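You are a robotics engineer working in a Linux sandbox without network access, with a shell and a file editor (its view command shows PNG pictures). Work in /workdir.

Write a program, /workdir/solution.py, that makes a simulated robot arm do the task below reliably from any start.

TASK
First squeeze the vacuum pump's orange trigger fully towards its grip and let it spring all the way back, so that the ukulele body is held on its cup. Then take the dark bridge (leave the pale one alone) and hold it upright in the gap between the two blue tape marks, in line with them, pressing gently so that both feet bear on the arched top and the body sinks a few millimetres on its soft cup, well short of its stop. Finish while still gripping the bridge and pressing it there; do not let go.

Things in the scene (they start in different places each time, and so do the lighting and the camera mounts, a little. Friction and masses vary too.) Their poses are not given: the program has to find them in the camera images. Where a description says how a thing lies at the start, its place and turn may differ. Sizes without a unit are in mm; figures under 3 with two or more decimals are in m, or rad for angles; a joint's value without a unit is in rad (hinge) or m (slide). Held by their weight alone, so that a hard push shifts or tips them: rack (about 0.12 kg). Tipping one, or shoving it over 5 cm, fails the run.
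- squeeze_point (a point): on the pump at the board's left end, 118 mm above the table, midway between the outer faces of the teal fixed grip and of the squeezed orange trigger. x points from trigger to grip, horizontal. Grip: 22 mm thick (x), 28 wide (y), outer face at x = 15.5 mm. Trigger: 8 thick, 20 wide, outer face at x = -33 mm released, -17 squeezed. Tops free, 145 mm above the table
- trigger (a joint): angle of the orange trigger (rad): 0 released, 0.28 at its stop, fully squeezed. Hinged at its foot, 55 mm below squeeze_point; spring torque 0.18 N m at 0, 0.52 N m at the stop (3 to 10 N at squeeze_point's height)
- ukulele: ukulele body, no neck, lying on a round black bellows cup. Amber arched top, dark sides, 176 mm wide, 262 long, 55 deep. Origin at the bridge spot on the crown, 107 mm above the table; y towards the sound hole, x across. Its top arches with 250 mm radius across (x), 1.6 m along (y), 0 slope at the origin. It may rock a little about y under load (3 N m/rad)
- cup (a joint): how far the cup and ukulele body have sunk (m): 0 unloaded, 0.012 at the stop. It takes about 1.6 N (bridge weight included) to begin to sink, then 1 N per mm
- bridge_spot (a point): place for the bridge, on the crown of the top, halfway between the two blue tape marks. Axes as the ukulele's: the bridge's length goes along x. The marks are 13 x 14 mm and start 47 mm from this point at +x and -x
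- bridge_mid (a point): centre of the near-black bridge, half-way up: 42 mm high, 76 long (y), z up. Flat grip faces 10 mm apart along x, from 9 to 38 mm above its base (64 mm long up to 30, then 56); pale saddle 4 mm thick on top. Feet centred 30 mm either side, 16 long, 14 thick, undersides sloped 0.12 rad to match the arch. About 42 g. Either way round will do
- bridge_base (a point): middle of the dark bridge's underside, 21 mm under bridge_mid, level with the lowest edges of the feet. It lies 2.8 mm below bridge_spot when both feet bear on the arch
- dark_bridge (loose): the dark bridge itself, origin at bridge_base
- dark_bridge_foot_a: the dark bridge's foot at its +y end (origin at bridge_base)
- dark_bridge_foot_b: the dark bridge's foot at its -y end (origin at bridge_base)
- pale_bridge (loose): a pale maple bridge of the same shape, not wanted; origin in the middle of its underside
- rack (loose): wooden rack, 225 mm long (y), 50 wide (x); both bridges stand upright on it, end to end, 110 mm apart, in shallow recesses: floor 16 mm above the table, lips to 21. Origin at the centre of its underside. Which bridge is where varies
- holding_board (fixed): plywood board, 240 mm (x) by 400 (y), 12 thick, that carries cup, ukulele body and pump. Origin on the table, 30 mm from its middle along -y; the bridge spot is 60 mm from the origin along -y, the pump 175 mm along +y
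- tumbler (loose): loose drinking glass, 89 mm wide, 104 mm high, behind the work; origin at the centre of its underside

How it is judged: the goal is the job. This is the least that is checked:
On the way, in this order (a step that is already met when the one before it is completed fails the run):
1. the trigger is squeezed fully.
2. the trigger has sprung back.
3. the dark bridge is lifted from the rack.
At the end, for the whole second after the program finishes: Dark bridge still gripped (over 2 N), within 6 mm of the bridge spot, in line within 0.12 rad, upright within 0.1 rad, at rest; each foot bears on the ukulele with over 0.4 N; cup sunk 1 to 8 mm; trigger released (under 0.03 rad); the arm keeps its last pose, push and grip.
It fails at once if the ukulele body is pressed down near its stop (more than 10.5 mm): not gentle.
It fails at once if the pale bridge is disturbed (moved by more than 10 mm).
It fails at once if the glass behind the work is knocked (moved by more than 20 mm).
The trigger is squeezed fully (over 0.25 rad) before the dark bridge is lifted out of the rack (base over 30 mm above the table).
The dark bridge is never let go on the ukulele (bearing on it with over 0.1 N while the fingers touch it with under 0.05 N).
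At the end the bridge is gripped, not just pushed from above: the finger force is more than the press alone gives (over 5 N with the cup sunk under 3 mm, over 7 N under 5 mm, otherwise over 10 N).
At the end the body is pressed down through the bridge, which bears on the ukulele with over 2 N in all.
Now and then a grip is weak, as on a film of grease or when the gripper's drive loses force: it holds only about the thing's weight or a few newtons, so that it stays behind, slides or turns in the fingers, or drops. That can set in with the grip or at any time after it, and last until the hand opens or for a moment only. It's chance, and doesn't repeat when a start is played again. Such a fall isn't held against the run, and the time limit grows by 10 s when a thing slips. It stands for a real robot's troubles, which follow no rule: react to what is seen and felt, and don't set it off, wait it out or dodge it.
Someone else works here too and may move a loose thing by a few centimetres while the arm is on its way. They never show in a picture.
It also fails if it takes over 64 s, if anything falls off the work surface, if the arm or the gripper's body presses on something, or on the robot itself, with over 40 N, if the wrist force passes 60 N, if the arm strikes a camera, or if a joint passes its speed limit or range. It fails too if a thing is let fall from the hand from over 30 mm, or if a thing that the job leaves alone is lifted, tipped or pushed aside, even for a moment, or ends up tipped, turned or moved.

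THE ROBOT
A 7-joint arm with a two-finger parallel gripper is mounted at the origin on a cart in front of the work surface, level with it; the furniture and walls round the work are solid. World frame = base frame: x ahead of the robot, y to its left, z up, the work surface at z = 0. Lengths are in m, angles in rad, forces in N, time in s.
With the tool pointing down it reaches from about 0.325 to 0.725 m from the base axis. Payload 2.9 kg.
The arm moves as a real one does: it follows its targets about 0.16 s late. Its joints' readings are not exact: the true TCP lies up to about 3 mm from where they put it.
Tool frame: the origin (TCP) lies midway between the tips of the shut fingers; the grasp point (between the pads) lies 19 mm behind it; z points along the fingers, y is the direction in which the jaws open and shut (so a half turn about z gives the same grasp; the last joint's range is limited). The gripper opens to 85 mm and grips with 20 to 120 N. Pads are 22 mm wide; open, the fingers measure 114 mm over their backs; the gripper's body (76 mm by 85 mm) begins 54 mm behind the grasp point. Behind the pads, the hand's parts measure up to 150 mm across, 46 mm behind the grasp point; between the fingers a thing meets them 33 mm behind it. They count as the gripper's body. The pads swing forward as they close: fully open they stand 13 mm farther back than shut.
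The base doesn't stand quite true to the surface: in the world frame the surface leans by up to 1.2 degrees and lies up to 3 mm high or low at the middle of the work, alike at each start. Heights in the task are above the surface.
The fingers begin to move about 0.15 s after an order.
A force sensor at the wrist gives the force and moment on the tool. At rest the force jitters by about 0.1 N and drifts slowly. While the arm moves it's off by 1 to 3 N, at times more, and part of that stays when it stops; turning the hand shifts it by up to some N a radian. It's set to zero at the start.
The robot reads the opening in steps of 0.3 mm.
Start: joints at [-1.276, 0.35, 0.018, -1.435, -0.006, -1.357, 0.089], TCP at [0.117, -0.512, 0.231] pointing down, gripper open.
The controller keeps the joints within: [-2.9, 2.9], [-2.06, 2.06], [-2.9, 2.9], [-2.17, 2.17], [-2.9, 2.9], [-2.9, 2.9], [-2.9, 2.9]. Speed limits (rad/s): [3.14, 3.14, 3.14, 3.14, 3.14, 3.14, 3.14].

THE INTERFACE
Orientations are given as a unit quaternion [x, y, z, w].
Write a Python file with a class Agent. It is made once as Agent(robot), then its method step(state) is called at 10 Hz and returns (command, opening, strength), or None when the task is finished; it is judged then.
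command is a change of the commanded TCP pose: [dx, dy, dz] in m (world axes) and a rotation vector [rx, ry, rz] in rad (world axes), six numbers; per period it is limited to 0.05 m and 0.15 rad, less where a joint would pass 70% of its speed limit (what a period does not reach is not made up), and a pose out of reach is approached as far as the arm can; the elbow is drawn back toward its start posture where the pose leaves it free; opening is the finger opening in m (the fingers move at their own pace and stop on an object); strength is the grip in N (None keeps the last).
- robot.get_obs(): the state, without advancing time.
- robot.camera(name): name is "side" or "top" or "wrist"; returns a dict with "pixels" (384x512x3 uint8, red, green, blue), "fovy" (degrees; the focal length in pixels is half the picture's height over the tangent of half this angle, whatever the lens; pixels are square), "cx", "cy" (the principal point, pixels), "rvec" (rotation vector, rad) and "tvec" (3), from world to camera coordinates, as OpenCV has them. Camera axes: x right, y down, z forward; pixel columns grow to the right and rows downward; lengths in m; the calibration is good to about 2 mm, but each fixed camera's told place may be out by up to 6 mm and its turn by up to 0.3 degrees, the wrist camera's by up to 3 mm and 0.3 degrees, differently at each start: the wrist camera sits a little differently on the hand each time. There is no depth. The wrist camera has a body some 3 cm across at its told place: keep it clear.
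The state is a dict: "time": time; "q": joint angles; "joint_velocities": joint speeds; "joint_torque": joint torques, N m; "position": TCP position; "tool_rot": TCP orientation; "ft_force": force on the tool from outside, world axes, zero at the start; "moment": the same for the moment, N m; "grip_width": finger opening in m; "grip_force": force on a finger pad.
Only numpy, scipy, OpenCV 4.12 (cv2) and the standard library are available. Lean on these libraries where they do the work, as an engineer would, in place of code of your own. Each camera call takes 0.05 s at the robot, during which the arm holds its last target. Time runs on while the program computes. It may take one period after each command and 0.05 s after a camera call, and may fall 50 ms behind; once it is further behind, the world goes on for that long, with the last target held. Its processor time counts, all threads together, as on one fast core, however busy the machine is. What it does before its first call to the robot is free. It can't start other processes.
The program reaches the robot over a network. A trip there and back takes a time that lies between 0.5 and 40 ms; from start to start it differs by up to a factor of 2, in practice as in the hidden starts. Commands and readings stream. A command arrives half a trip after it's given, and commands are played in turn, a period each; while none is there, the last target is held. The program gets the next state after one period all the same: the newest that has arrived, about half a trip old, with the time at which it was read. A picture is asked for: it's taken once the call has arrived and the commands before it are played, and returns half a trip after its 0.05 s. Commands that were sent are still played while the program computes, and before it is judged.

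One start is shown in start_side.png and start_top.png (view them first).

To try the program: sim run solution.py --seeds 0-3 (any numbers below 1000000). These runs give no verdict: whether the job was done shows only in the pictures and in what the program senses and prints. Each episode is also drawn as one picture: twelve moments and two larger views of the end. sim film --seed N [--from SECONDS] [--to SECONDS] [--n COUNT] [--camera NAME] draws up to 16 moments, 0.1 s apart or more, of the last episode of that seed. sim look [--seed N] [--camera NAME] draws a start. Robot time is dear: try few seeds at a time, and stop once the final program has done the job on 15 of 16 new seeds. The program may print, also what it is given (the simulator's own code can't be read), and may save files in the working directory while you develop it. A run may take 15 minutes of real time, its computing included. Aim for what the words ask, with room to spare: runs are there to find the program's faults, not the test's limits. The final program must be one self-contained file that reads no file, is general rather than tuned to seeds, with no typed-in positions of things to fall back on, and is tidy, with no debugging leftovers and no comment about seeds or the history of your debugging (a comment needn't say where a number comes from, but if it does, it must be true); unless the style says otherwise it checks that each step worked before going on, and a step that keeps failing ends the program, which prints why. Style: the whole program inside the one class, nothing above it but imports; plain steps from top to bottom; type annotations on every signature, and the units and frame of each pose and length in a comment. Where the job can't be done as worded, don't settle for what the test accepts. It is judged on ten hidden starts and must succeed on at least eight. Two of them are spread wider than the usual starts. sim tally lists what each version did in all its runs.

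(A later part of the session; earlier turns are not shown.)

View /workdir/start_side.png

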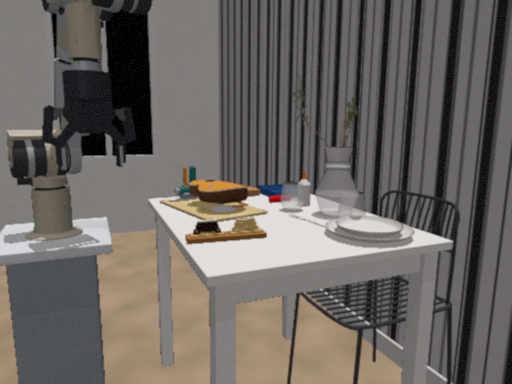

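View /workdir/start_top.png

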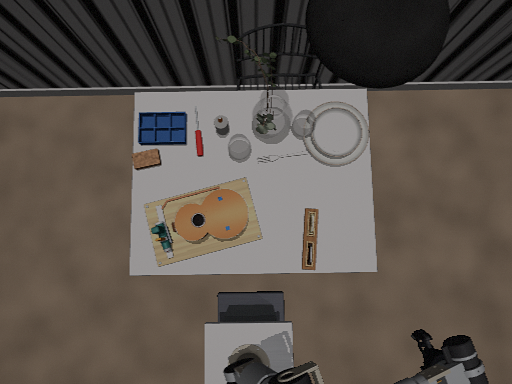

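```bash
cd /workdir; cat > solution.py <<'E'
from collections.abc import Generator
from itertools import permutations, product
from typing import Any

import cv2
import numpy as np
from scipy.optimize import minimize
from scipy.spatial.transform import Rotation


class Agent:
    """Squeezes the pump's trigger, then presses the dark bridge on the ukulele.

    Lengths are in m, angles in rad, forces in N, in the world frame unless said otherwise.
    The hand frame lies at the TCP, with x towards the wrist camera, y along the jaws' travel
    and z back towards the wrist. An aim is the hand's pose as [x, y, z, yaw, tilt], the tilt
    being about hand y. The bridge frame lies at bridge_base, with x along the bridge and z
    towards the saddle. Each step is a generator that yields one order per control period.
    """

    Order = tuple[np.ndarray, float, float]  # pose change (m, rad, world), opening (m), grip (N)
    Steps = Generator[Order, None, Any]
    Pose = tuple[np.ndarray, Rotation]  # origin (m) and orientation, in the frame stated
    View = dict[str, Any]  # a picture with its camera, see look()

    # Heights above the table, m.
    CROWN_Z = 0.107
    TRIGGER_TOP_Z = 0.140
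    PUMP_Z = 0.080  # of the middle of its teal parts
    SQUEEZE_Z = 0.112  # of the TCP
    RACK_Z = 0.016
    TRAVEL_Z = 0.200  # of the TCP, clear of all of the work
    # Lengths on the ukulele and the pump, m.
    MARK_GAP = 0.107  # between the marks' centres
    MARK_DROP = 0.0057  # of the marks' centres below the crown
    SEAT_DROP = 0.0028  # of the seated bridge's base below the crown
    PUMP_OFFSET = 0.235  # from the bridge spot along the board's y
    TRIGGER_OFFSET = 0.027  # from the released trigger's top to squeeze_point along its x
    # The bridge's look as boxes (x, y and z ranges, m, bridge frame): feet, body, shoulder, saddle.
    BRIDGE_BOXES = (
        ((-0.0378, -0.0220), (-0.0066, 0.0066), (0.000, 0.0110)),
        ((0.0220, 0.0378), (-0.0066, 0.0066), (0.000, 0.0110)),
        ((-0.0320, 0.0320), (-0.0047, 0.0047), (0.009, 0.0300)),
        ((-0.0285, 0.0285), (-0.0047, 0.0047), (0.026, 0.0352)),
        ((-0.0271, 0.0271), (-0.0020, 0.0020), (0.034, 0.0420)),
    )
    CHAMFERS = (0.0015, 0.0015, 0.0015, 0.0015, 0.0011)  # of the boxes' edges, m
    BRIDGE_LENGTH = 0.076  # m
    BRIDGE_MID = (0.0, 0.0, 0.020)  # m, bridge frame
    # The hand.
    FULL_OPENING = 0.085  # m
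    PICK_OPENING = 0.045  # m
    GRIP_HEIGHT = 0.016  # of the TCP above the bridge's base, m
    WRIST_LENGTH = 0.38  # from the TCP to the wrist's centre, m
    WRIST_RANGE = (0.42, 0.75)  # of the wrist's centre from the base axis, m
    END_GRIP_TILT = 0.4  # of the hand as it takes a lying bridge by its ends, rad
    SLIP_LIMIT = 2.5  # most that the held bridge may move in the wrist picture, pixels
    PRESS = 5.6  # N, sinks the cup by 4 mm
    ATTEMPTS = 4

    def __init__(self, robot: Any) -> None:
        cv2.setNumThreads(1)
        signs = np.array(list(product((-1, 1), repeat=3)))
        self.corners = np.array([  # of each chamfered box, m, bridge frame
            np.vstack([list(product(*box)) - chamfer * signs * inset for inset in 1 - np.eye(3)])
            for box, chamfer in zip(self.BRIDGE_BOXES, self.CHAMFERS)])
        outward = np.tile(signs * [1, 1, 0], (3, 1))
        self.swell = np.array([outward] * 4 + [-outward])  # corner shifts that thicken the dark
        self.pitch = 0.005  # of the plan of the table, m
        self.grid = np.mgrid[0.2:0.85:self.pitch, -0.65:0.65:self.pitch].transpose(1, 2, 0)  # x, y

        self.robot = robot
        self.state = robot.get_obs()
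        position, turn = self.hand()
        self.aim = np.r_[position, self.yaw_of(turn), 0.0]
        self.opening = self.FULL_OPENING  # m
        self.strength = 30.0  # N
        self.white = np.full(3, 140.0)  # the table's colour in the latest picture
        self.camera_shift = 0.0  # true minus told place of the wrist camera along hand y, m
        self.mount: Agent.View = {}  # the wrist camera's "eye" (m) and "axes", hand frame
        self.script = self.job()

    def step(self, state: dict[str, Any]) -> Order | None:
        self.state = state
        try:
            return next(self.script, None)
        except RuntimeError as reason:
            print(f"Gave up at {state['time']:.1f} s: {reason}.")
            return None

    # ------------------------------------------------------------------ the job

    def job(self) -> Steps:
        # Survey the table from above.
        overview = self.look("top")
        self.calibrate_wrist_camera()
        spot, yaw = self.find_spot(overview)  # bridge spot (m) and heading of its x axis
        pump = self.find_pump(overview, spot, yaw)
        bridge = self.find_bridge_on_rack(overview)

        # Work the pump, then take a close look at the tape marks and at the dark bridge.
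        yield from self.work_pump(pump, yaw)
        spot, yaw = yield from self.measure_spot(spot, yaw)
        bridge = racked = yield from self.locate_bridge(bridge)

        # Take the bridge and press it on. Whenever it slips or falls, take it anew.
        for _ in range(2 * self.ATTEMPTS):
            if not self.stands(bridge):
                print("The bridge lies on its side; standing it up.")
                place, lean = self.find_free_place(overview, racked, spot)
                bridge = yield from self.stand_bridge_up(bridge, place, lean)
            elif (held := (yield from self.pick_bridge(bridge))) is None:
                print("The bridge did not come with the hand; trying again.")
            elif (yield from self.seat_bridge(held, spot, yaw)):
                print(f"The bridge is seated and pressed at {self.state['time']:.1f} s.")
                return
            else:
                print("The bridge slipped in the fingers; taking it anew.")
                place, _ = self.find_free_place(overview, racked, spot)
                bridge = yield from self.park_bridge(held, place)
            bridge = yield from self.locate_bridge(bridge)
        raise RuntimeError("the bridge cannot be held")

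    def work_pump(self, pump: np.ndarray, yaw: float) -> Steps:
        """Squeezes the trigger to its stop and lets it back. pump: its rough place (m)."""
        along = self.heading(yaw)  # from trigger to grip
        hand_yaw = yaw + np.pi / 2
        yield from self.look_down_on(pump - 0.015 * along, self.TRAVEL_Z, hand_yaw)
        lookout = self.aim
        released = self.find_trigger(self.look("wrist"), pump)
        centre = released + self.TRIGGER_OFFSET * along  # over squeeze_point, m

        for _ in range(self.ATTEMPTS):
            yield from self.move([*centre[:2], self.TRAVEL_Z - 0.03, hand_yaw, 0])
            yield from self.settle(0.003)
            squeezed = False
            if (yield from self.descend([*centre[:2], self.SQUEEZE_Z, hand_yaw, 0], 0.07)):
                yield from self.settle(0.002)
                zero = self.state["ft_force"]
                for opening in [*np.linspace(0.070, 0.020, 7), *[0.020] * 5]:
                    yield self.give_way(zero, opening)
                # At its stop the trigger bears a force well above its spring's.
                side_force = abs((self.state["ft_force"] - zero) @ along)
                squeezed = (0.027 < self.state["grip_width"] < 0.038
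                            and self.state["grip_force"] - side_force / 2 > 18)
                for opening in [*np.linspace(0.040, 0.070, 3), *[self.FULL_OPENING] * 3]:
                    yield self.give_way(zero, opening)

            yield from self.rise_to(self.TRAVEL_Z - 0.02)
            yield from self.move(lookout)
            yield from self.wait(2)
            trigger = self.find_trigger(self.look("wrist"), pump)
            if squeezed and (trigger - released) @ along < 0.004:
                return
            print("The trigger did not", "spring back." if squeezed else "reach its stop.")
            centre = trigger + self.TRIGGER_OFFSET * along
        raise RuntimeError("the pump could not be worked")

    def measure_spot(self, spot: np.ndarray, yaw: float) -> Steps:
        """Returns the bridge spot (m) and its yaw as the wrist camera sees them."""
        yield from self.look_down_on(spot + 0.03 * self.heading(yaw), self.TRAVEL_Z, yaw)
        yield from self.settle(0.003)
        view = self.look("wrist")
        outer, inner = self.find_marks(view)
        scale = self.MARK_GAP / np.linalg.norm(outer - inner)  # their gap gives their distance
        seen = view["eye"] + scale * ((outer + inner) / 2 - view["eye"]) + [0, 0, self.MARK_DROP]
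        if np.linalg.norm(seen - spot) > 0.035:
            raise RuntimeError("the cameras disagree about the tape marks")
        return seen, float(np.arctan2(*(outer - inner)[1::-1]))

    def locate_bridge(self, guess: Pose) -> Steps:
        """Returns the dark bridge's pose (world), looking ever wider about the guessed one."""
        yaw = self.grasp_yaw(guess)
        self.opening = self.FULL_OPENING
        yield from self.rise_to(0.15)
        # Lookouts: the camera's shift along the hand's x (m) and the TCP's height (m).
        for shift, height in ((0.04, max(0.15, guess[0][2] + 0.1)), (0.09, 0.28), (-0.04, 0.28)):
            yield from self.look_down_on(guess[0] + shift * self.heading(yaw), height, yaw)
            if (bridge := self.find_bridge(self.look("wrist"))) is not None:
                return bridge
        raise RuntimeError("the dark bridge is not to be seen")

    def pick_bridge(self, bridge: Pose) -> Steps:
        """Grips the standing bridge and lifts it a little. Returns its pose (hand) or None."""
        # Come down in stages and look again at each, as the bridge may be moved meanwhile.
        self.opening = self.PICK_OPENING
        for height, speed, tolerance in ((0.068, 0.2, 0.002), (self.GRIP_HEIGHT, 0.07, 0.001)):
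            for _ in range(self.ATTEMPTS):
                aim = [*(bridge[0] + [0, 0, height]), self.grasp_yaw(bridge), 0]
                if not (yield from self.descend(aim, speed)):
                    return None
                yield from self.settle(tolerance)
                before, bridge = bridge, self.refit_bridge(self.look("wrist"), bridge)
                if bridge is None or not self.stands(bridge):
                    return None
                shift = np.linalg.norm((bridge[0] - before[0]) * [1, 1, 0.5])
                if shift > 0.012 and height == self.GRIP_HEIGHT:
                    return None
                if shift < 3 * tolerance:
                    break

        # Grip, and try the grip with a short lift.
        yield from self.set_fingers(0.0, 60.0)
        if self.holds():
            held = self.fit_in_hand((self.in_hand(bridge)[0] * [1, 0, 1], Rotation.identity()))
            yield from self.rise_to(self.aim[2] + 0.012, 0.04)
            yield from self.wait(2)
            if not self.slipped(held):
                return held
            yield from self.touch_down(0.012)
        yield from self.set_fingers(self.PICK_OPENING, 30.0)
        return None

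    def seat_bridge(self, held: Pose, spot: np.ndarray, yaw: float) -> Steps:
        """Presses the held bridge (pose: hand) on the spot (m). Returns False if it slips."""
        # Carry it to just above its seat; seat is the TCP's place (m) at first contact.
        seat = spot - [0, 0, self.SEAT_DROP] - Rotation.from_euler("z", yaw).apply(held[0])
        carry_z = max(self.aim[2], seat[2] + 0.035)
        for aim, speed in (([*self.aim[:2], carry_z, *self.aim[3:]], 0.15),
                           ([*seat[:2], carry_z, yaw, 0], 0.25),
                           ([*seat[:2], seat[2] + 0.008, yaw, 0], 0.06)):
            yield from self.move(aim, speed, carrying=True)
            if self.slipped(held):
                return False
        yield from self.settle(0.0008)
        zero = yield from self.mean_wrench(4)

        # Go down to first contact, and on until the cup bears nearly the wanted force.
        floor = seat[2] - 0.011  # lowest TCP height allowed, m
        while (force := self.state["ft_force"][2] - zero[2]) < self.PRESS - 1.5:
            if self.aim[2] < floor or not self.holds():
                return False
            if force > 1.5:
                floor = max(floor, self.state["position"][2] - 0.0065)
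            yield self.order(self.aim - [0, 0, 0.0007, 0, 0])

        # Trim the force, and tilt until the two feet share it.
        for _ in range(2 * self.ATTEMPTS):
            yield from self.wait(2)
            wrench = (yield from self.mean_wrench(3)) - zero
            if self.slipped(held):
                return False
            lack, rocking = self.PRESS - wrench[2], self.moment_at_feet(wrench)
            if abs(lack) < 0.9 and abs(rocking) < 0.07:
                return True
            height = max(floor, self.aim[2] - np.clip(0.0008 * lack, -0.0015, 0.0015))
            tilt = np.clip(self.aim[4] + 0.2 * rocking, -0.05, 0.05)
            yield self.order(np.r_[self.aim[:2], height, yaw, tilt])
        if lack > 2:
            return False
        raise RuntimeError("the press does not settle evenly on both feet")

    # ------------------------------------------------------------------ after a slip

    def park_bridge(self, held: Pose, place: np.ndarray) -> Steps:
        """Stands the slipped bridge at a place (m) on the table. Returns its rough pose (world)."""
        yield from self.rise_to(place[2] + self.CROWN_Z + 0.06, 0.1)
        if self.has_load():
            held = self.fit_in_hand(held)
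        tilt = np.clip(-held[1].as_rotvec()[1], -0.5, 0.5)
        return (yield from self.put_down(held, place, self.aim[3], tilt))

    def stand_bridge_up(self, bridge: Pose, place: np.ndarray, lean: float) -> Steps:
        """Takes the lying bridge (pose: world) by its ends and stands it at a place (m).

        The hand ends up leaning over towards the yaw lean. Where the arm cannot tilt the hand
        at the bridge, it only lays it the handy way round. Returns its rough pose (world).
        """
        yield from self.look_down_on(bridge[0] + 0.02 * self.heading(self.aim[3]),
                                     max(0.15, bridge[0][2] + 0.08), self.aim[3])
        seen = self.refit_bridge(self.look("wrist"), bridge)
        if seen is None or self.stands(seen):
            return bridge
        bridge, up = seen, seen[1].apply([0, 0, 1])
        azimuth = np.arctan2(bridge[0][1], bridge[0][0])
        yaw, tilt = self.wrap(np.arctan2(up[1], up[0]), azimuth, 2 * np.pi), self.END_GRIP_TILT
        end_yaw, end_tilt = lean + np.pi, tilt - np.pi / 2
        if abs(yaw - azimuth) > 2.4 or not self.within_reach(bridge[0], yaw, tilt):
            upright_yaw = self.wrap(yaw, azimuth, np.pi)
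            end_yaw = np.arctan2(place[1], place[0]) + np.pi / 2 + upright_yaw - yaw
            end_yaw = self.wrap(end_yaw, 0.0, 2 * np.pi)
            yaw, tilt, end_tilt = upright_yaw, 0.0, 0.0

        # The fingertips belong beside the body, clear of the feet. Closed on it they stand
        # 6.6 mm short of the TCP, and fully open as much again.
        back = Rotation.from_euler("ZY", [yaw, tilt]).apply([0, 0, 1])
        support = bridge[0][2] - 0.006  # height of what the bridge lies on, m
        tips = np.r_[(bridge[0] + 0.0235 * up)[:2], support + 0.011 * np.sin(tilt) + 0.0015]
        grasp = tips - 0.0066 * back  # m
        yield from self.move([*grasp[:2], self.aim[2], yaw, tilt])
        if not (yield from self.descend([*grasp[:2], grasp[2] + 0.04, yaw, tilt], 0.15)):
            return bridge
        yield from self.settle(0.0015)
        if not (yield from self.descend([*grasp, yaw, tilt], 0.05)):
            return bridge
        if (yield from self.touch_down(0.014)):
            grasp[2] = self.aim[2] + 0.0066 * np.cos(tilt) + 0.0015
        yield from self.move([*grasp, yaw, tilt])
        yield from self.wait(2)
        yield from self.set_fingers(0.0, 60.0)
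        if self.state["grip_width"] < 0.05:
            yield from self.set_fingers(self.FULL_OPENING, 30.0)
            return bridge

        held = self.in_hand(bridge)
        yield from self.rise_to(place[2] + self.CROWN_Z + 0.05)
        return (yield from self.put_down(held, place, end_yaw, end_tilt))

    def put_down(self, held: Pose, place: np.ndarray, yaw: float, tilt: float) -> Steps:
        """Sets the held bridge (pose: hand) down at a place (m). Returns its rough pose (world)."""
        turn = Rotation.from_euler("ZY", [yaw, tilt])
        points = turn.apply(held[0] + held[1].apply(self.corners.reshape(-1, 3)))
        low = place - np.r_[points.mean(0)[:2], points[:, 2].min()] + [0, 0, 0.012]  # TCP, m
        yield from self.move([*low[:2], self.aim[2], yaw, tilt], 0.25, carrying=True)
        yield from self.move([*low, yaw, tilt], 0.12, carrying=True)
        if not self.has_load():
            print("The bridge fell.")
            return np.r_[self.aim[:2], self.CROWN_Z], Rotation.identity()
        yield from self.wait(3)
        yield from self.touch_down(0.035)
        yield from self.set_fingers(self.FULL_OPENING if self.state["grip_width"] > 0.03
                                    else self.PICK_OPENING, 30.0)
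        yield from self.rise_to(0.15)
        return place, turn * held[1]

    # ------------------------------------------------------------------ touch

    def has_load(self) -> bool:
        """Whether something keeps the fingers apart."""
        return self.state["grip_width"] > 0.0055

    def holds(self) -> bool:
        """Whether the fingers press firmly on something."""
        return self.has_load() and self.state["grip_force"] > self.strength / 3

    def slipped(self, held: Pose) -> bool:
        """Whether the grip has failed or the bridge has left its pose (hand frame)."""
        if not self.holds():
            return True
        ends = [[0.038, 0, 0.003], [0.027, 0, 0.040]]  # of foot and saddle, m, bridge frame
        rays = []
        for origin, turn in (held, self.fit_in_hand(held)):
            rays.append(self.project(self.mount, origin + turn.apply(ends)))
        return bool(np.abs(rays[1] - rays[0]).max() > self.SLIP_LIMIT)

    def moment_at_feet(self, wrench: np.ndarray) -> float:
        """Moment (N m) about hand y at the bridge's feet, from the wrist's force and moment."""
        lever = [0, 0, 0.17]  # from the feet to the force sensor, m
        moment = wrench[3:] + np.cross(lever, wrench[:3])
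        return float(moment @ self.heading(self.aim[3] + np.pi / 2))

    def mean_wrench(self, periods: int) -> Steps:
        """Holds still and returns the mean force (N) and moment (N m)."""
        readings = []
        for _ in range(periods):
            yield self.order(self.aim)
            readings.append(np.r_[self.state["ft_force"], self.state["moment"]])
        return np.mean(readings, axis=0)

    def give_way(self, zero: np.ndarray, opening: float) -> Order:
        """Sets the opening (m) and gives way to the force on the hand beyond zero (N)."""
        self.opening = opening
        force = self.state["ft_force"] - zero
        excess = force - np.clip(force, -6, 6)
        return self.order(self.aim + np.r_[np.clip(0.00006 * excess, -0.001, 0.001), 0, 0])

    def touch_down(self, reach: float) -> Steps:
        """Lowers the hand by up to reach (m). Returns whether it met something."""
        zero, floor = self.state["ft_force"][2], self.aim[2] - reach
        while self.aim[2] > floor:
            if self.state["ft_force"][2] - zero > 2.5:
                yield self.order(np.r_[self.aim[:2], self.state["position"][2], self.aim[3:]])
                return True
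            yield self.order(self.aim - [0, 0, 0.001, 0, 0])
        return False

    # ------------------------------------------------------------------ motion

    def hand(self) -> Pose:
        """The measured pose of the hand frame (world)."""
        tool = Rotation.from_quat(self.state["tool_rot"])
        return self.state["position"], tool * Rotation.from_euler("x", np.pi)

    def order(self, aim: np.ndarray) -> Order:
        """The order that takes the commanded pose to this aim."""
        turn = self.turn_of(aim) * self.turn_of(self.aim).inv()
        change = np.r_[aim[:3] - self.aim[:3], turn.as_rotvec()]
        self.aim = aim
        return change, self.opening, self.strength

    def wait(self, periods: int) -> Steps:
        for _ in range(periods):
            yield self.order(self.aim)

    def path_to(self, aim: list[float] | np.ndarray, speed: float) -> np.ndarray:
        """The aims, a period apart, of a minimum-jerk move at about a mean speed (m/s)."""
        change = np.array(aim) - self.aim
        seconds = max(np.linalg.norm(change[:3]) / speed, np.linalg.norm(change[3:]) / 0.75)
        t = np.linspace(0, 1, int(10 * seconds) + 5 if seconds > 0 else 1)[1:, None]
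        return self.aim + change * t**3 * (10 - 15 * t + 6 * t**2)

    def move(self, aim: list[float] | np.ndarray, speed: float = 0.3,
             carrying: bool = False) -> Steps:
        """Moves through free space at a speed (m/s). When carrying, a lost load ends it early."""
        for waypoint in self.path_to(aim, speed):
            if carrying and not self.has_load():
                return
            if np.linalg.norm(self.state["ft_force"]) > 30:
                yield self.order(np.r_[self.state["position"] + [0, 0, 0.005], self.aim[3:]])
                raise RuntimeError("the hand ran into something")
            yield self.order(waypoint)

    def descend(self, aim: list[float], speed: float) -> Steps:
        """Moves down among things at a speed (m/s). Backs off and returns False if it hits one."""
        zero = self.state["ft_force"]
        for waypoint in self.path_to(aim, speed):
            if np.linalg.norm(self.state["ft_force"] - zero) > 8:
                yield self.order(np.r_[self.state["position"] + [0, 0, 0.01], self.aim[3:]])
                yield from self.wait(4)
                return False
            yield self.order(waypoint)
        return True

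    def rise_to(self, height: float, speed: float = 0.2) -> Steps:
        """Moves the TCP straight up to this height (m), unless it is higher already."""
        yield from self.move([*self.aim[:2], max(height, self.aim[2]), *self.aim[3:]], speed)

    def settle(self, tolerance: float) -> Steps:
        """Trims the command until the measured TCP rests within tolerance (m) of the aim."""
        yield from self.wait(2)
        for _ in range(20):
            position, turn = self.hand()
            shift, twist = self.aim[:3] - position, (self.turn_of(self.aim) * turn.inv()).as_rotvec()
            if (np.linalg.norm(shift) < tolerance and np.linalg.norm(twist) < 6 * tolerance
                    and np.abs(self.state["joint_velocities"]).max() < 0.02 + 10 * tolerance):
                return
            yield 0.12 * np.r_[shift, twist], self.opening, self.strength
        if np.linalg.norm(shift) > 0.008:
            raise RuntimeError("the arm cannot reach its aim")

    def look_down_on(self, point: np.ndarray, height: float, yaw: float) -> Steps:
        """Brings the wrist camera over a point (m), with the TCP at a height (m)."""
        position = (point - self.mount["eye"][0] * self.heading(yaw))[:2]
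        radius = np.linalg.norm(position)
        yield from self.move([*position * np.clip(radius, 0.37, 0.70) / radius, height, yaw, 0])
        yield from self.wait(3)

    def set_fingers(self, opening: float, strength: float) -> Steps:
        """Orders an opening (m) and grip (N), and waits until the fingers have stopped."""
        self.opening, self.strength = opening, strength
        yield from self.wait(3)
        for _ in range(12):
            width = self.state["grip_width"]
            yield self.order(self.aim)
            if abs(self.state["grip_width"] - width) < 0.0005:
                return

    # ------------------------------------------------------------------ sight

    def look(self, name: str) -> View:
        """Takes a picture. Colours are scaled so that the lit table is (1, 1, 1)."""
        camera = self.robot.camera(name)
        pixels = camera["pixels"].astype(np.float32)
        sample = pixels[::4, ::4].reshape(-1, 3)
        grey = sample[(np.ptp(sample, axis=1) < 0.2 * sample.max(1)) & (sample.max(1) > 80)]
        if len(grey) > 200:
            self.white = np.median(grey[grey[:, 1] >= np.percentile(grey[:, 1], 60)], axis=0)
        colour = pixels / self.white.astype(np.float32)
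        value, spread = self.value_and_spread(colour)

        # A smudge on the lens lifts and tints the blacks, so darkness is judged against the
        # darkest colour nearby.
        black = cv2.erode(cv2.blur(colour, (3, 3)), np.ones((35, 35)))
        above, tint = self.value_and_spread(colour - black)
        contrast = np.clip(1.15 - 1.4 * black[..., 1], 0.5, 1)
        dark = 0.5 + np.minimum((0.24 - above / contrast) / 0.2, (0.11 - tint / contrast) / 0.1)

        turn = Rotation.from_rotvec(camera["rvec"]).inv()
        eye = -turn.apply(camera["tvec"])
        if name == "wrist":
            eye += self.camera_shift * self.hand()[1].apply([0, 1, 0])
        return {
            "rgb": cv2.split(colour), "value": value, "chroma": spread / (value + 0.15),
            "dark": np.clip(dark, 0, 1) * (value < 0.6),  # 1 where near-black, 0 elsewhere
            "eye": eye, "axes": turn.as_matrix(),  # the camera's pose (m, world)
            "focal": len(pixels) / 2 / np.tan(np.radians(camera["fovy"]) / 2),  # pixels
            "centre": np.array([camera["cx"], camera["cy"]]),  # pixels
        }

    def calibrate_wrist_camera(self) -> None:
        """Finds the camera's pose on the hand; the open fingers show its sideways error."""
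        view = self.look("wrist")
        self.state = self.robot.get_obs()
        position, turn = self.hand()
        view.update(eye=turn.inv().apply(view["eye"] - position),
                    axes=turn.inv().as_matrix() @ view["axes"])
        sideways = np.arange(0.034, 0.050, 0.0002)  # across the inner edge of a pad, m
        edges = []
        for side in (1, -1):
            lines = [[(-0.011, side * y, z) for y in sideways] for z in (0.019, 0.021, 0.023)]
            profile = self.sample(view, view["value"], np.array(lines)).mean(0)
            edges.append(sideways[np.argmax(profile < (profile[0] + profile.min()) / 2)])
        if abs(edges[0] - edges[1]) < 0.010:
            self.camera_shift = (edges[1] - edges[0]) / 2
        self.mount = {key: view[key] for key in ("axes", "focal", "centre")}
        self.mount["eye"] = view["eye"] + [0, self.camera_shift, 0]

    def find_marks(self, view: View) -> tuple[np.ndarray, np.ndarray]:
        """Centres (m) of the two blue marks on amber, the one farther from the robot first."""
        red, green, blue = view["rgb"]
        level = self.CROWN_Z - self.MARK_DROP
        pixel_area = ((view["eye"][2] - level) / view["focal"]) ** 2  # m^2
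        marks = []
        for blob in self.blobs((blue > red + 0.04) & (blue > green), 3e-5 / pixel_area):
            centre = self.on_level(view, blob.mean(0), level)
            ring = centre + 0.018 * self.heading(np.arange(8) * np.pi / 4)
            amber = self.sample(view, red - 1.15 * blue, ring[None]) > 0
            if amber.sum() >= 6 and len(blob) * pixel_area < 4e-4:
                marks.append(centre)
        pairs = [(abs(np.linalg.norm(a - b) - self.MARK_GAP), a, b)
                 for a, b in permutations(marks, 2) if a[0] > b[0]]
        if not pairs or min(pair[0] for pair in pairs) > 0.012:
            raise RuntimeError("the blue tape marks are not to be seen")
        return min(pairs, key=lambda pair: pair[0])[1:]

    def find_spot(self, view: View) -> tuple[np.ndarray, float]:
        """The rough bridge spot (m) and the yaw of its x axis."""
        outer, inner = self.find_marks(view)
        spot = (outer + inner) / 2 + [0, 0, self.MARK_DROP]
        return spot, float(np.arctan2(*(outer - inner)[1::-1]))

    def find_pump(self, view: View, spot: np.ndarray, yaw: float) -> np.ndarray:
        """The middle (m) of the teal things at the board's left end."""
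        red, green, blue = view["rgb"]
        teal = (green > red + 0.06) & (green > 0.9 * blue)
        points = self.on_level(view, np.argwhere(teal)[:, ::-1], self.PUMP_Z)
        end = spot + self.PUMP_OFFSET * self.heading(yaw + np.pi / 2)
        points = points[np.linalg.norm((points - end)[:, :2], axis=1) < 0.13]
        if len(points) < 20:
            raise RuntimeError("the pump is not to be seen")
        return np.median(points, axis=0)

    def find_trigger(self, view: View, pump: np.ndarray) -> np.ndarray:
        """The top (m) of the orange trigger, seen from above. pump: its rough place (m)."""
        red, green, blue = view["rgb"]
        tops = [self.on_level(view, blob.mean(0), self.TRIGGER_TOP_Z)
                for blob in self.blobs((blue < 0.5 * red) & (green < 0.8 * red), 120)]
        distances = [np.linalg.norm((top - pump)[:2]) for top in tops]
        if not tops or min(distances) > 0.05:
            raise RuntimeError("the trigger is not to be seen")
        return tops[np.argmin(distances)]

    def find_bridge_on_rack(self, view: View) -> Pose:
        """The rough pose (world) of the bridge at the darker end of the rack."""
        red, green, blue = view["rgb"]
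        wood = self.plan(view, np.clip(3 * (red - blue) / (red + blue + 0.1), 0, 1))
        x, y = np.mgrid[-27:28, -27:28] * self.pitch
        matches = []
        for yaw in np.arange(-np.pi / 2, np.pi / 2, 0.1):
            along = abs(x * np.cos(yaw) + y * np.sin(yaw))
            across = abs(y * np.cos(yaw) - x * np.sin(yaw))
            rim = (along < 0.112) & (across < 0.025) & (across > 0.012)
            around = (along < 0.130) & (across < 0.042) & ((along > 0.116) | (across > 0.029))
            kernel = (rim / rim.sum() - around / around.sum()).astype(np.float32)
            score = cv2.filter2D(wood, -1, kernel)
            matches.append((score.max(), yaw, score.argmax()))
        score, yaw, index = max(matches)
        if score < 0.2:
            raise RuntimeError("the rack is not to be seen")
        middle = np.r_[self.grid.reshape(-1, 2)[index], self.RACK_Z]
        turn = Rotation.from_euler("z", yaw)
        ends = middle + turn.apply([[-0.055, 0, 0], [0.055, 0, 0]])
        recess = turn.apply(np.mgrid[-0.04:0.04:30j, -0.012:0.012:10j, 0.02:0.02:1j].reshape(3, -1).T)
        shades = np.percentile(self.sample(view, red, ends[:, None] + recess), 15, axis=1)
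        return ends[np.argmin(shades)], turn

    def find_free_place(self, view: View, racked: Pose, spot: np.ndarray) -> tuple[np.ndarray, float]:
        """A bare place on the table (m), and a yaw towards which the hand may lean there."""
        bare = self.plan(view, ((view["chroma"] < 0.12) & (view["value"] > 0.4)).astype(np.float32))
        bare = cv2.morphologyEx((bare > 0.5).astype(np.uint8), cv2.MORPH_OPEN, np.ones((5, 5)))
        table = cv2.fillConvexPoly(np.zeros_like(bare), cv2.convexHull(self.blobs(bare, 1)[0]), 1)
        # The rack may have been moved since the picture; it lies in line with the racked bridge.
        offset = (self.grid - racked[0][:2]) @ racked[1].as_matrix()[:2, :2]
        bare[(abs(offset[..., 0]) < 0.06) & (abs(offset[..., 1]) < 0.025)] = 0
        room = self.pitch * cv2.distanceTransform(bare & table, cv2.DIST_L2, 5)
        clear = bare | (1 - cv2.erode(table, np.ones((5, 5))))  # beyond the edge is free air
        leeway = self.pitch * cv2.distanceTransform(clear, cv2.DIST_L2, 5)

        radius = np.linalg.norm(self.grid, axis=2)
        usable = (radius > 0.43) & (radius < 0.64) & (self.grid[..., 1] < spot[1]) & (room > 0.035)
        if not usable.any():
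            raise RuntimeError("there is no free place for the bridge")
        places = self.grid[usable]
        options = []
        for swing in np.arange(1.4, 2.4, 0.15):  # clockwise from straight outward, rad
            leans = np.arctan2(places[:, 1], places[:, 0]) - swing
            worth = np.minimum(room[usable] + 0.02, 0.12)
            for distance in (0.0, 0.06, 0.12, 0.18):
                points = places + distance * self.heading(leans)[:, :2]
                cells = np.rint((points - self.grid[0, 0]) / self.pitch).astype(int)
                cells = np.clip(cells, 0, np.array(leeway.shape) - 1)
                worth = np.minimum(worth, leeway[tuple(cells.T)] + 0.15 * distance)
            worth *= self.within_reach(places, leans, np.pi / 2 - self.END_GRIP_TILT)
            options.append((worth.max(), leans[worth.argmax()], worth.argmax()))
        _, lean, index = max(options)
        return np.r_[places[index], spot[2] - self.CROWN_Z], float(lean)

    def find_bridge(self, view: View) -> Pose | None:
        """The pose (world) of the dark bridge, standing or lying anywhere in the picture."""
        mask = (view["dark"] > 0.5) & (view["value"] < 0.5) & (view["chroma"] < 0.27)
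        mask = cv2.morphologyEx(mask.astype(np.uint8), cv2.MORPH_OPEN, np.ones((2, 2)))
        mask = cv2.morphologyEx(mask, cv2.MORPH_CLOSE, np.ones((7, 7)))
        guesses = []
        for blob in self.blobs(mask, 200):
            # The blob's apparent length tells how far below the camera a bridge would be.
            points = self.on_level(view, blob, view["eye"][2] - 1)[:, :2].astype(np.float32)
            centre, size, degrees = cv2.minAreaRect(points)
            depth = self.BRIDGE_LENGTH / max(size)
            middle = view["eye"] + depth * np.r_[centre - view["eye"][:2], -1]
            if -0.03 < middle[2] < 0.16 and 0.1 < min(size) / max(size) < 0.75:
                guesses.append((middle, np.radians(degrees) + (size[1] > size[0]) * np.pi / 2))
        best, best_match = None, 0.65
        for rolls in ((0,), (np.pi / 2, -np.pi / 2)):  # standing, then lying on either side
            for (middle, yaw), roll in product(guesses, rolls):
                turn = Rotation.from_euler("ZX", [yaw, roll])
                pose, match = self.fit_free(view, (middle - turn.apply(self.BRIDGE_MID), turn))
                if match > best_match and -0.025 < pose[0][2] < 0.135:
                    best, best_match = pose, match
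            if best_match > 0.83:
                break
        return best

    def refit_bridge(self, view: View, bridge: Pose) -> Pose | None:
        """The bridge's pose (world) if it is still about where it was, or else found anew."""
        pose, match = self.fit_free(view, bridge)
        return pose if match > 0.75 else self.find_bridge(view)

    def fit_free(self, view: View, guess: Pose) -> tuple[Pose, float]:
        """Fits the place and yaw (world) of a bridge that rests on something."""
        freedoms = np.diag([0.002, 0.002, 0, 0, 0, 0.04])[[0, 1, 2, 5]]
        freedoms[2, :3] = 0.03 * (view["eye"] - guess[0] - guess[1].apply(self.BRIDGE_MID))
        return self.fit(view, guess, freedoms, 2 * view["dark"] - 1)

    def fit_in_hand(self, guess: Pose) -> Pose:
        """Fits the bridge's slide and turn between the pads (hand frame)."""
        view = self.look("wrist") | self.mount
        # The fingers are dark too, so beside them only the gap between the pads counts.
        gap = self.project(view, np.array([[0.016, 0.0045, 0], [0.016, -0.0045, 0],
                                           [-0.04, -0.004, 0.024], [-0.04, 0.004, 0.024]]))
        counts = np.zeros_like(view["dark"])
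        counts[:int(gap[0, 1])] = 1
        cv2.fillConvexPoly(counts, np.rint(gap).astype(np.int32), 1)
        freedoms = np.diag([0.002, 0, 0.004, 0, 0.05, 0])[[0, 2, 4]]
        freedoms[1, 0] = 0.002  # along the line of sight
        return self.fit(view, guess, freedoms, counts * (2 * view["dark"] - 1))[0]

    def fit(self, view: View, guess: Pose, freedoms: np.ndarray,
            reward: np.ndarray) -> tuple[Pose, float]:
        """Moves the bridge's drawn silhouette on to the rewarded pixels.

        Each row of freedoms is a shift (m) and turn (rad) in the frame of the view's camera
        pose. Returns the pose and its overlap (intersection over union) with the dark round it.
        """
        zoom = 3
        outline = self.project(view, guess[0] + guess[1].apply(self.corners.reshape(-1, 3)))
        low = np.clip(outline.min(0) - 25, 0, np.array(reward.shape[::-1]) - 2).astype(int)
        high = np.maximum(outline.max(0) + 25, low + 2).astype(int)
        patch = cv2.resize(reward[low[1]:high[1], low[0]:high[0]], None, fx=zoom, fy=zoom)
        middle = guess[0] + guess[1].apply(self.BRIDGE_MID)

        def pose_at(amounts: np.ndarray) -> Agent.Pose:
            change = amounts[:-1] @ freedoms
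            turn = Rotation.from_rotvec(change[3:]) * guess[1]
            return middle + change[:3] - turn.apply(self.BRIDGE_MID), turn

        def draw(amounts: np.ndarray) -> np.ndarray:
            origin, turn = pose_at(amounts)
            corners = self.corners + np.clip(0.0003 * amounts[-1], -0.0008, 0.0008) * self.swell
            uv = self.project(view, origin + corners @ turn.as_matrix().T)
            canvas = np.zeros(patch.shape, np.uint8)
            boxes = (16 * ((uv - low + 0.5) * zoom - 0.5)).astype(np.int32)
            for box, ink in zip(boxes, (1, 1, 1, 1, 0)):  # the saddle is pale
                cv2.fillConvexPoly(canvas, cv2.convexHull(box), ink, shift=4)
            return canvas

        def cost(amounts: np.ndarray) -> float:
            canvas = draw(amounts)
            return -cv2.mean(patch, canvas)[0] * cv2.countNonZero(canvas)

        amounts = np.zeros(len(freedoms) + 1)  # the last lets blur thin or thicken the dark parts
        for size in (1.0, -0.5):
            simplex = np.vstack([amounts, amounts + size * np.eye(len(amounts))])
            options = {"initial_simplex": simplex, "xatol": 0.04, "fatol": 10, "maxfev": 150}
            amounts = minimize(cost, amounts, method="Nelder-Mead", options=options).x
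        canvas = draw(amounts)
        dark = (patch > 0) & (cv2.dilate(canvas, np.ones((25, 25))) > 0)
        match = (dark & (canvas > 0)).sum() / max(1, (dark | (canvas > 0)).sum())
        return pose_at(amounts), float(match)

    @staticmethod
    def value_and_spread(colour: np.ndarray) -> tuple[np.ndarray, np.ndarray]:
        """Each pixel's highest channel, and its highest less its lowest."""
        red, green, blue = cv2.split(colour)
        value = np.maximum(np.maximum(red, green), blue)
        return value, value - np.minimum(np.minimum(red, green), blue)

    @staticmethod
    def blobs(mask: np.ndarray, least: float) -> list[np.ndarray]:
        """Pixels (column, row) of each patch of at least so many pixels, largest first."""
        _, labels, stats, _ = cv2.connectedComponentsWithStats(mask.astype(np.uint8))
        areas = stats[:, cv2.CC_STAT_AREA]
        return [cv2.findNonZero((labels == label).astype(np.uint8))[:, 0]
                for label in np.argsort(-areas) if label > 0 and areas[label] >= least]

    # ------------------------------------------------------------------ geometry

    def plan(self, view: View, image: np.ndarray) -> np.ndarray:
        """The image resampled on the plan of the table, at the rack's height."""
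        return self.sample(view, image, np.insert(self.grid, 2, self.RACK_Z, axis=2))

    def sample(self, view: View, image: np.ndarray, points: np.ndarray) -> np.ndarray:
        """The image's values at a 2D array of points (m, in the frame of the camera's pose)."""
        return cv2.remap(image, self.project(view, points).astype(np.float32), None, cv2.INTER_LINEAR)

    def in_hand(self, pose: Pose) -> Pose:
        """A pose (world) in the hand frame."""
        position, turn = self.hand()
        return turn.inv().apply(pose[0] - position), turn.inv() * pose[1]

    def grasp_yaw(self, bridge: Pose) -> float:
        """The hand's yaw along the bridge (pose: world) that keeps the camera outward."""
        return self.wrap(self.yaw_of(bridge[1]), np.arctan2(bridge[0][1], bridge[0][0]) / 2, np.pi)

    def within_reach(self, place: np.ndarray, lean: float | np.ndarray, tilt: float) -> np.ndarray:
        """Whether the hand can be at a place (m), tilted over towards the yaw lean."""
        wrist = place[..., :2] + self.WRIST_LENGTH * np.sin(tilt) * self.heading(lean)[..., :2]
        radius = np.linalg.norm(wrist, axis=-1)
        return (radius > self.WRIST_RANGE[0]) & (radius < self.WRIST_RANGE[1])

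    @staticmethod
    def stands(bridge: Pose) -> bool:
        """Whether the bridge (pose: world) is upright."""
        return bool(bridge[1].apply([0, 0, 1])[2] > 0.7)

    @staticmethod
    def wrap(angle: float, wanted: float, period: float) -> float:
        """The angle, give or take whole periods, that is nearest the wanted one."""
        return float(wanted + (angle - wanted + period / 2) % period - period / 2)

    @staticmethod
    def heading(yaw: float | np.ndarray) -> np.ndarray:
        """The level unit vector at this yaw."""
        return np.stack([np.cos(yaw), np.sin(yaw), np.zeros_like(yaw)], axis=-1)

    @staticmethod
    def yaw_of(turn: Rotation) -> float:
        return float(np.arctan2(*turn.apply([1, 0, 0])[1::-1]))

    @staticmethod
    def turn_of(aim: np.ndarray) -> Rotation:
        return Rotation.from_euler("ZY", aim[3:])

    @staticmethod
    def project(view: View, points: np.ndarray) -> np.ndarray:
        """Pixels (column, row) of points (m, in the frame of the camera's pose)."""
        local = (points - view["eye"]) @ view["axes"]
        return view["centre"] + view["focal"] * local[..., :2] / local[..., 2:]

    @staticmethod
    def on_level(view: View, pixels: np.ndarray, height: float) -> np.ndarray:
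        """Points (m) where the rays of pixels (column, row) meet a height (m)."""
        slopes = (pixels - view["centre"]) / view["focal"]
        rays = slopes @ view["axes"][:, :2].T + view["axes"][:, 2]
        return view["eye"] + rays * (height - view["eye"][2]) / rays[..., 2:]
E
cat > t8.py <<'E'
from off import *
r,a=mk(); ims=[]
for i in range(30):
    r.c=dict(r.d['top'],pixels=cv2.imread(f'L/t{i}.png')[...,::-1]); v=a.look('top'); im=r.c['pixels'][...,::-1].copy(); t=time.time()
    try:
        s,y=a.find_spot(v); b=a.find_bridge_on_rack(v); p=a.find_pump(v,s,y); t1=time.time(); pl,le=a.find_free_place(v,b,s)
        P=lambda x:tuple(a.project(v,x).round().astype(int).tolist())
        cv2.line(im,P(s),P(s+.05*a.heading(y)),(0,0,255)); cv2.circle(im,P(p),3,(0,0,255)); cv2.circle(im,P(b[0]),9,(0,255,0)); cv2.circle(im,P(pl),10,(255,0,0)); cv2.line(im,P(pl),P(pl+.2*a.heading(le)),(255,0,0))
    except RuntimeError as e: print(i,e)
    ims.append(cv2.resize(im[120:320,105:405],(340,227)))
print(t1-t,time.time()-t1)
cv2.imwrite('mt.png',np.vstack([np.hstack(ims[k*6:k*6+6]) for k in range(5)]))
for i in range(30):
    r.c=dict(r.d['wrist'],pixels=cv2.imread(f'L/w{i}.png')[...,::-1]); a.camera_shift=0; a.calibrate_wrist_camera(); print(round(a.camera_shift*1000,1),end=' ')
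print(); ims=[]
for f in ('r02fa40','r2195618','r2195620','b6'):
    P,L=pickle.load(open(f'd/{f}.pk','rb')); r.c=P[2][2]; v=a.look('wrist'); print(f,a.find_trigger(v,v['eye']))
    for t,n,c,o in P:
        if n=='wrist' and (t in('locate_bridge','br','bdown') or t=='pick_bridge' and o['grip_width']>.03):
            r.c=c; a.camera_shift=0; v=a.look('wrist'); t0=time.time(); b=a.find_bridge(v); print(b[0],a.fit_free(v,b)[1],time.time()-t0); ims.append(overlay(a,v,dict(pixels=np.dstack([v['dark']*255]*3)),b,3))
cv2.imwrite('m.png',np.hstack(ims))
E
python3 t8.py
```

View /workdir/mt.png

View /workdir/m.png

```text
0.6166987419128418 0.025027751922607422
1.1 -1.9 0.4 0.2 0.2 0.8 1.0 -0.6 -1.0 1.3 -1.8 0.8 -0.1 1.6 0.7 -2.8 -0.4 -0.7 0.6 -1.5 0.3 0.1 0.5 0.3 -2.1 -1.7 -0.5 1.8 -1.2 0.5 
r02fa40 [0.4669 0.1735 0.14  ]
r2195618 [0.6186 0.2041 0.14  ]
[ 0.5724 -0.3599  0.0164] 0.9102847867788106 0.2652575969696045
[ 0.5717 -0.3592  0.0125] 0.9266485998193316 0.512761116027832
[ 0.5724 -0.3596  0.0148] 0.9415823367065317 1.0505621433258057
r2195620 [0.4829 0.3325 0.14  ]
[ 0.4332 -0.2798  0.0226] 0.8691287644069897 0.4895453453063965
[ 0.4326 -0.2794  0.0181] 0.9237087347970305 0.5644011497497559
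[ 0.4328 -0.28    0.02  ] 0.9203324808184143 1.3618974685668945
b6 [0.5591 0.3408 0.14  ]
[ 0.5466 -0.2998  0.0211] 0.8661087866108786 0.2832982540130615
[ 0.5459 -0.2989  0.017 ] 0.9234977660253487 0.2864658832550049
[ 0.5462 -0.2992  0.0181] 0.9057877647786424 0.9927153587341309
```

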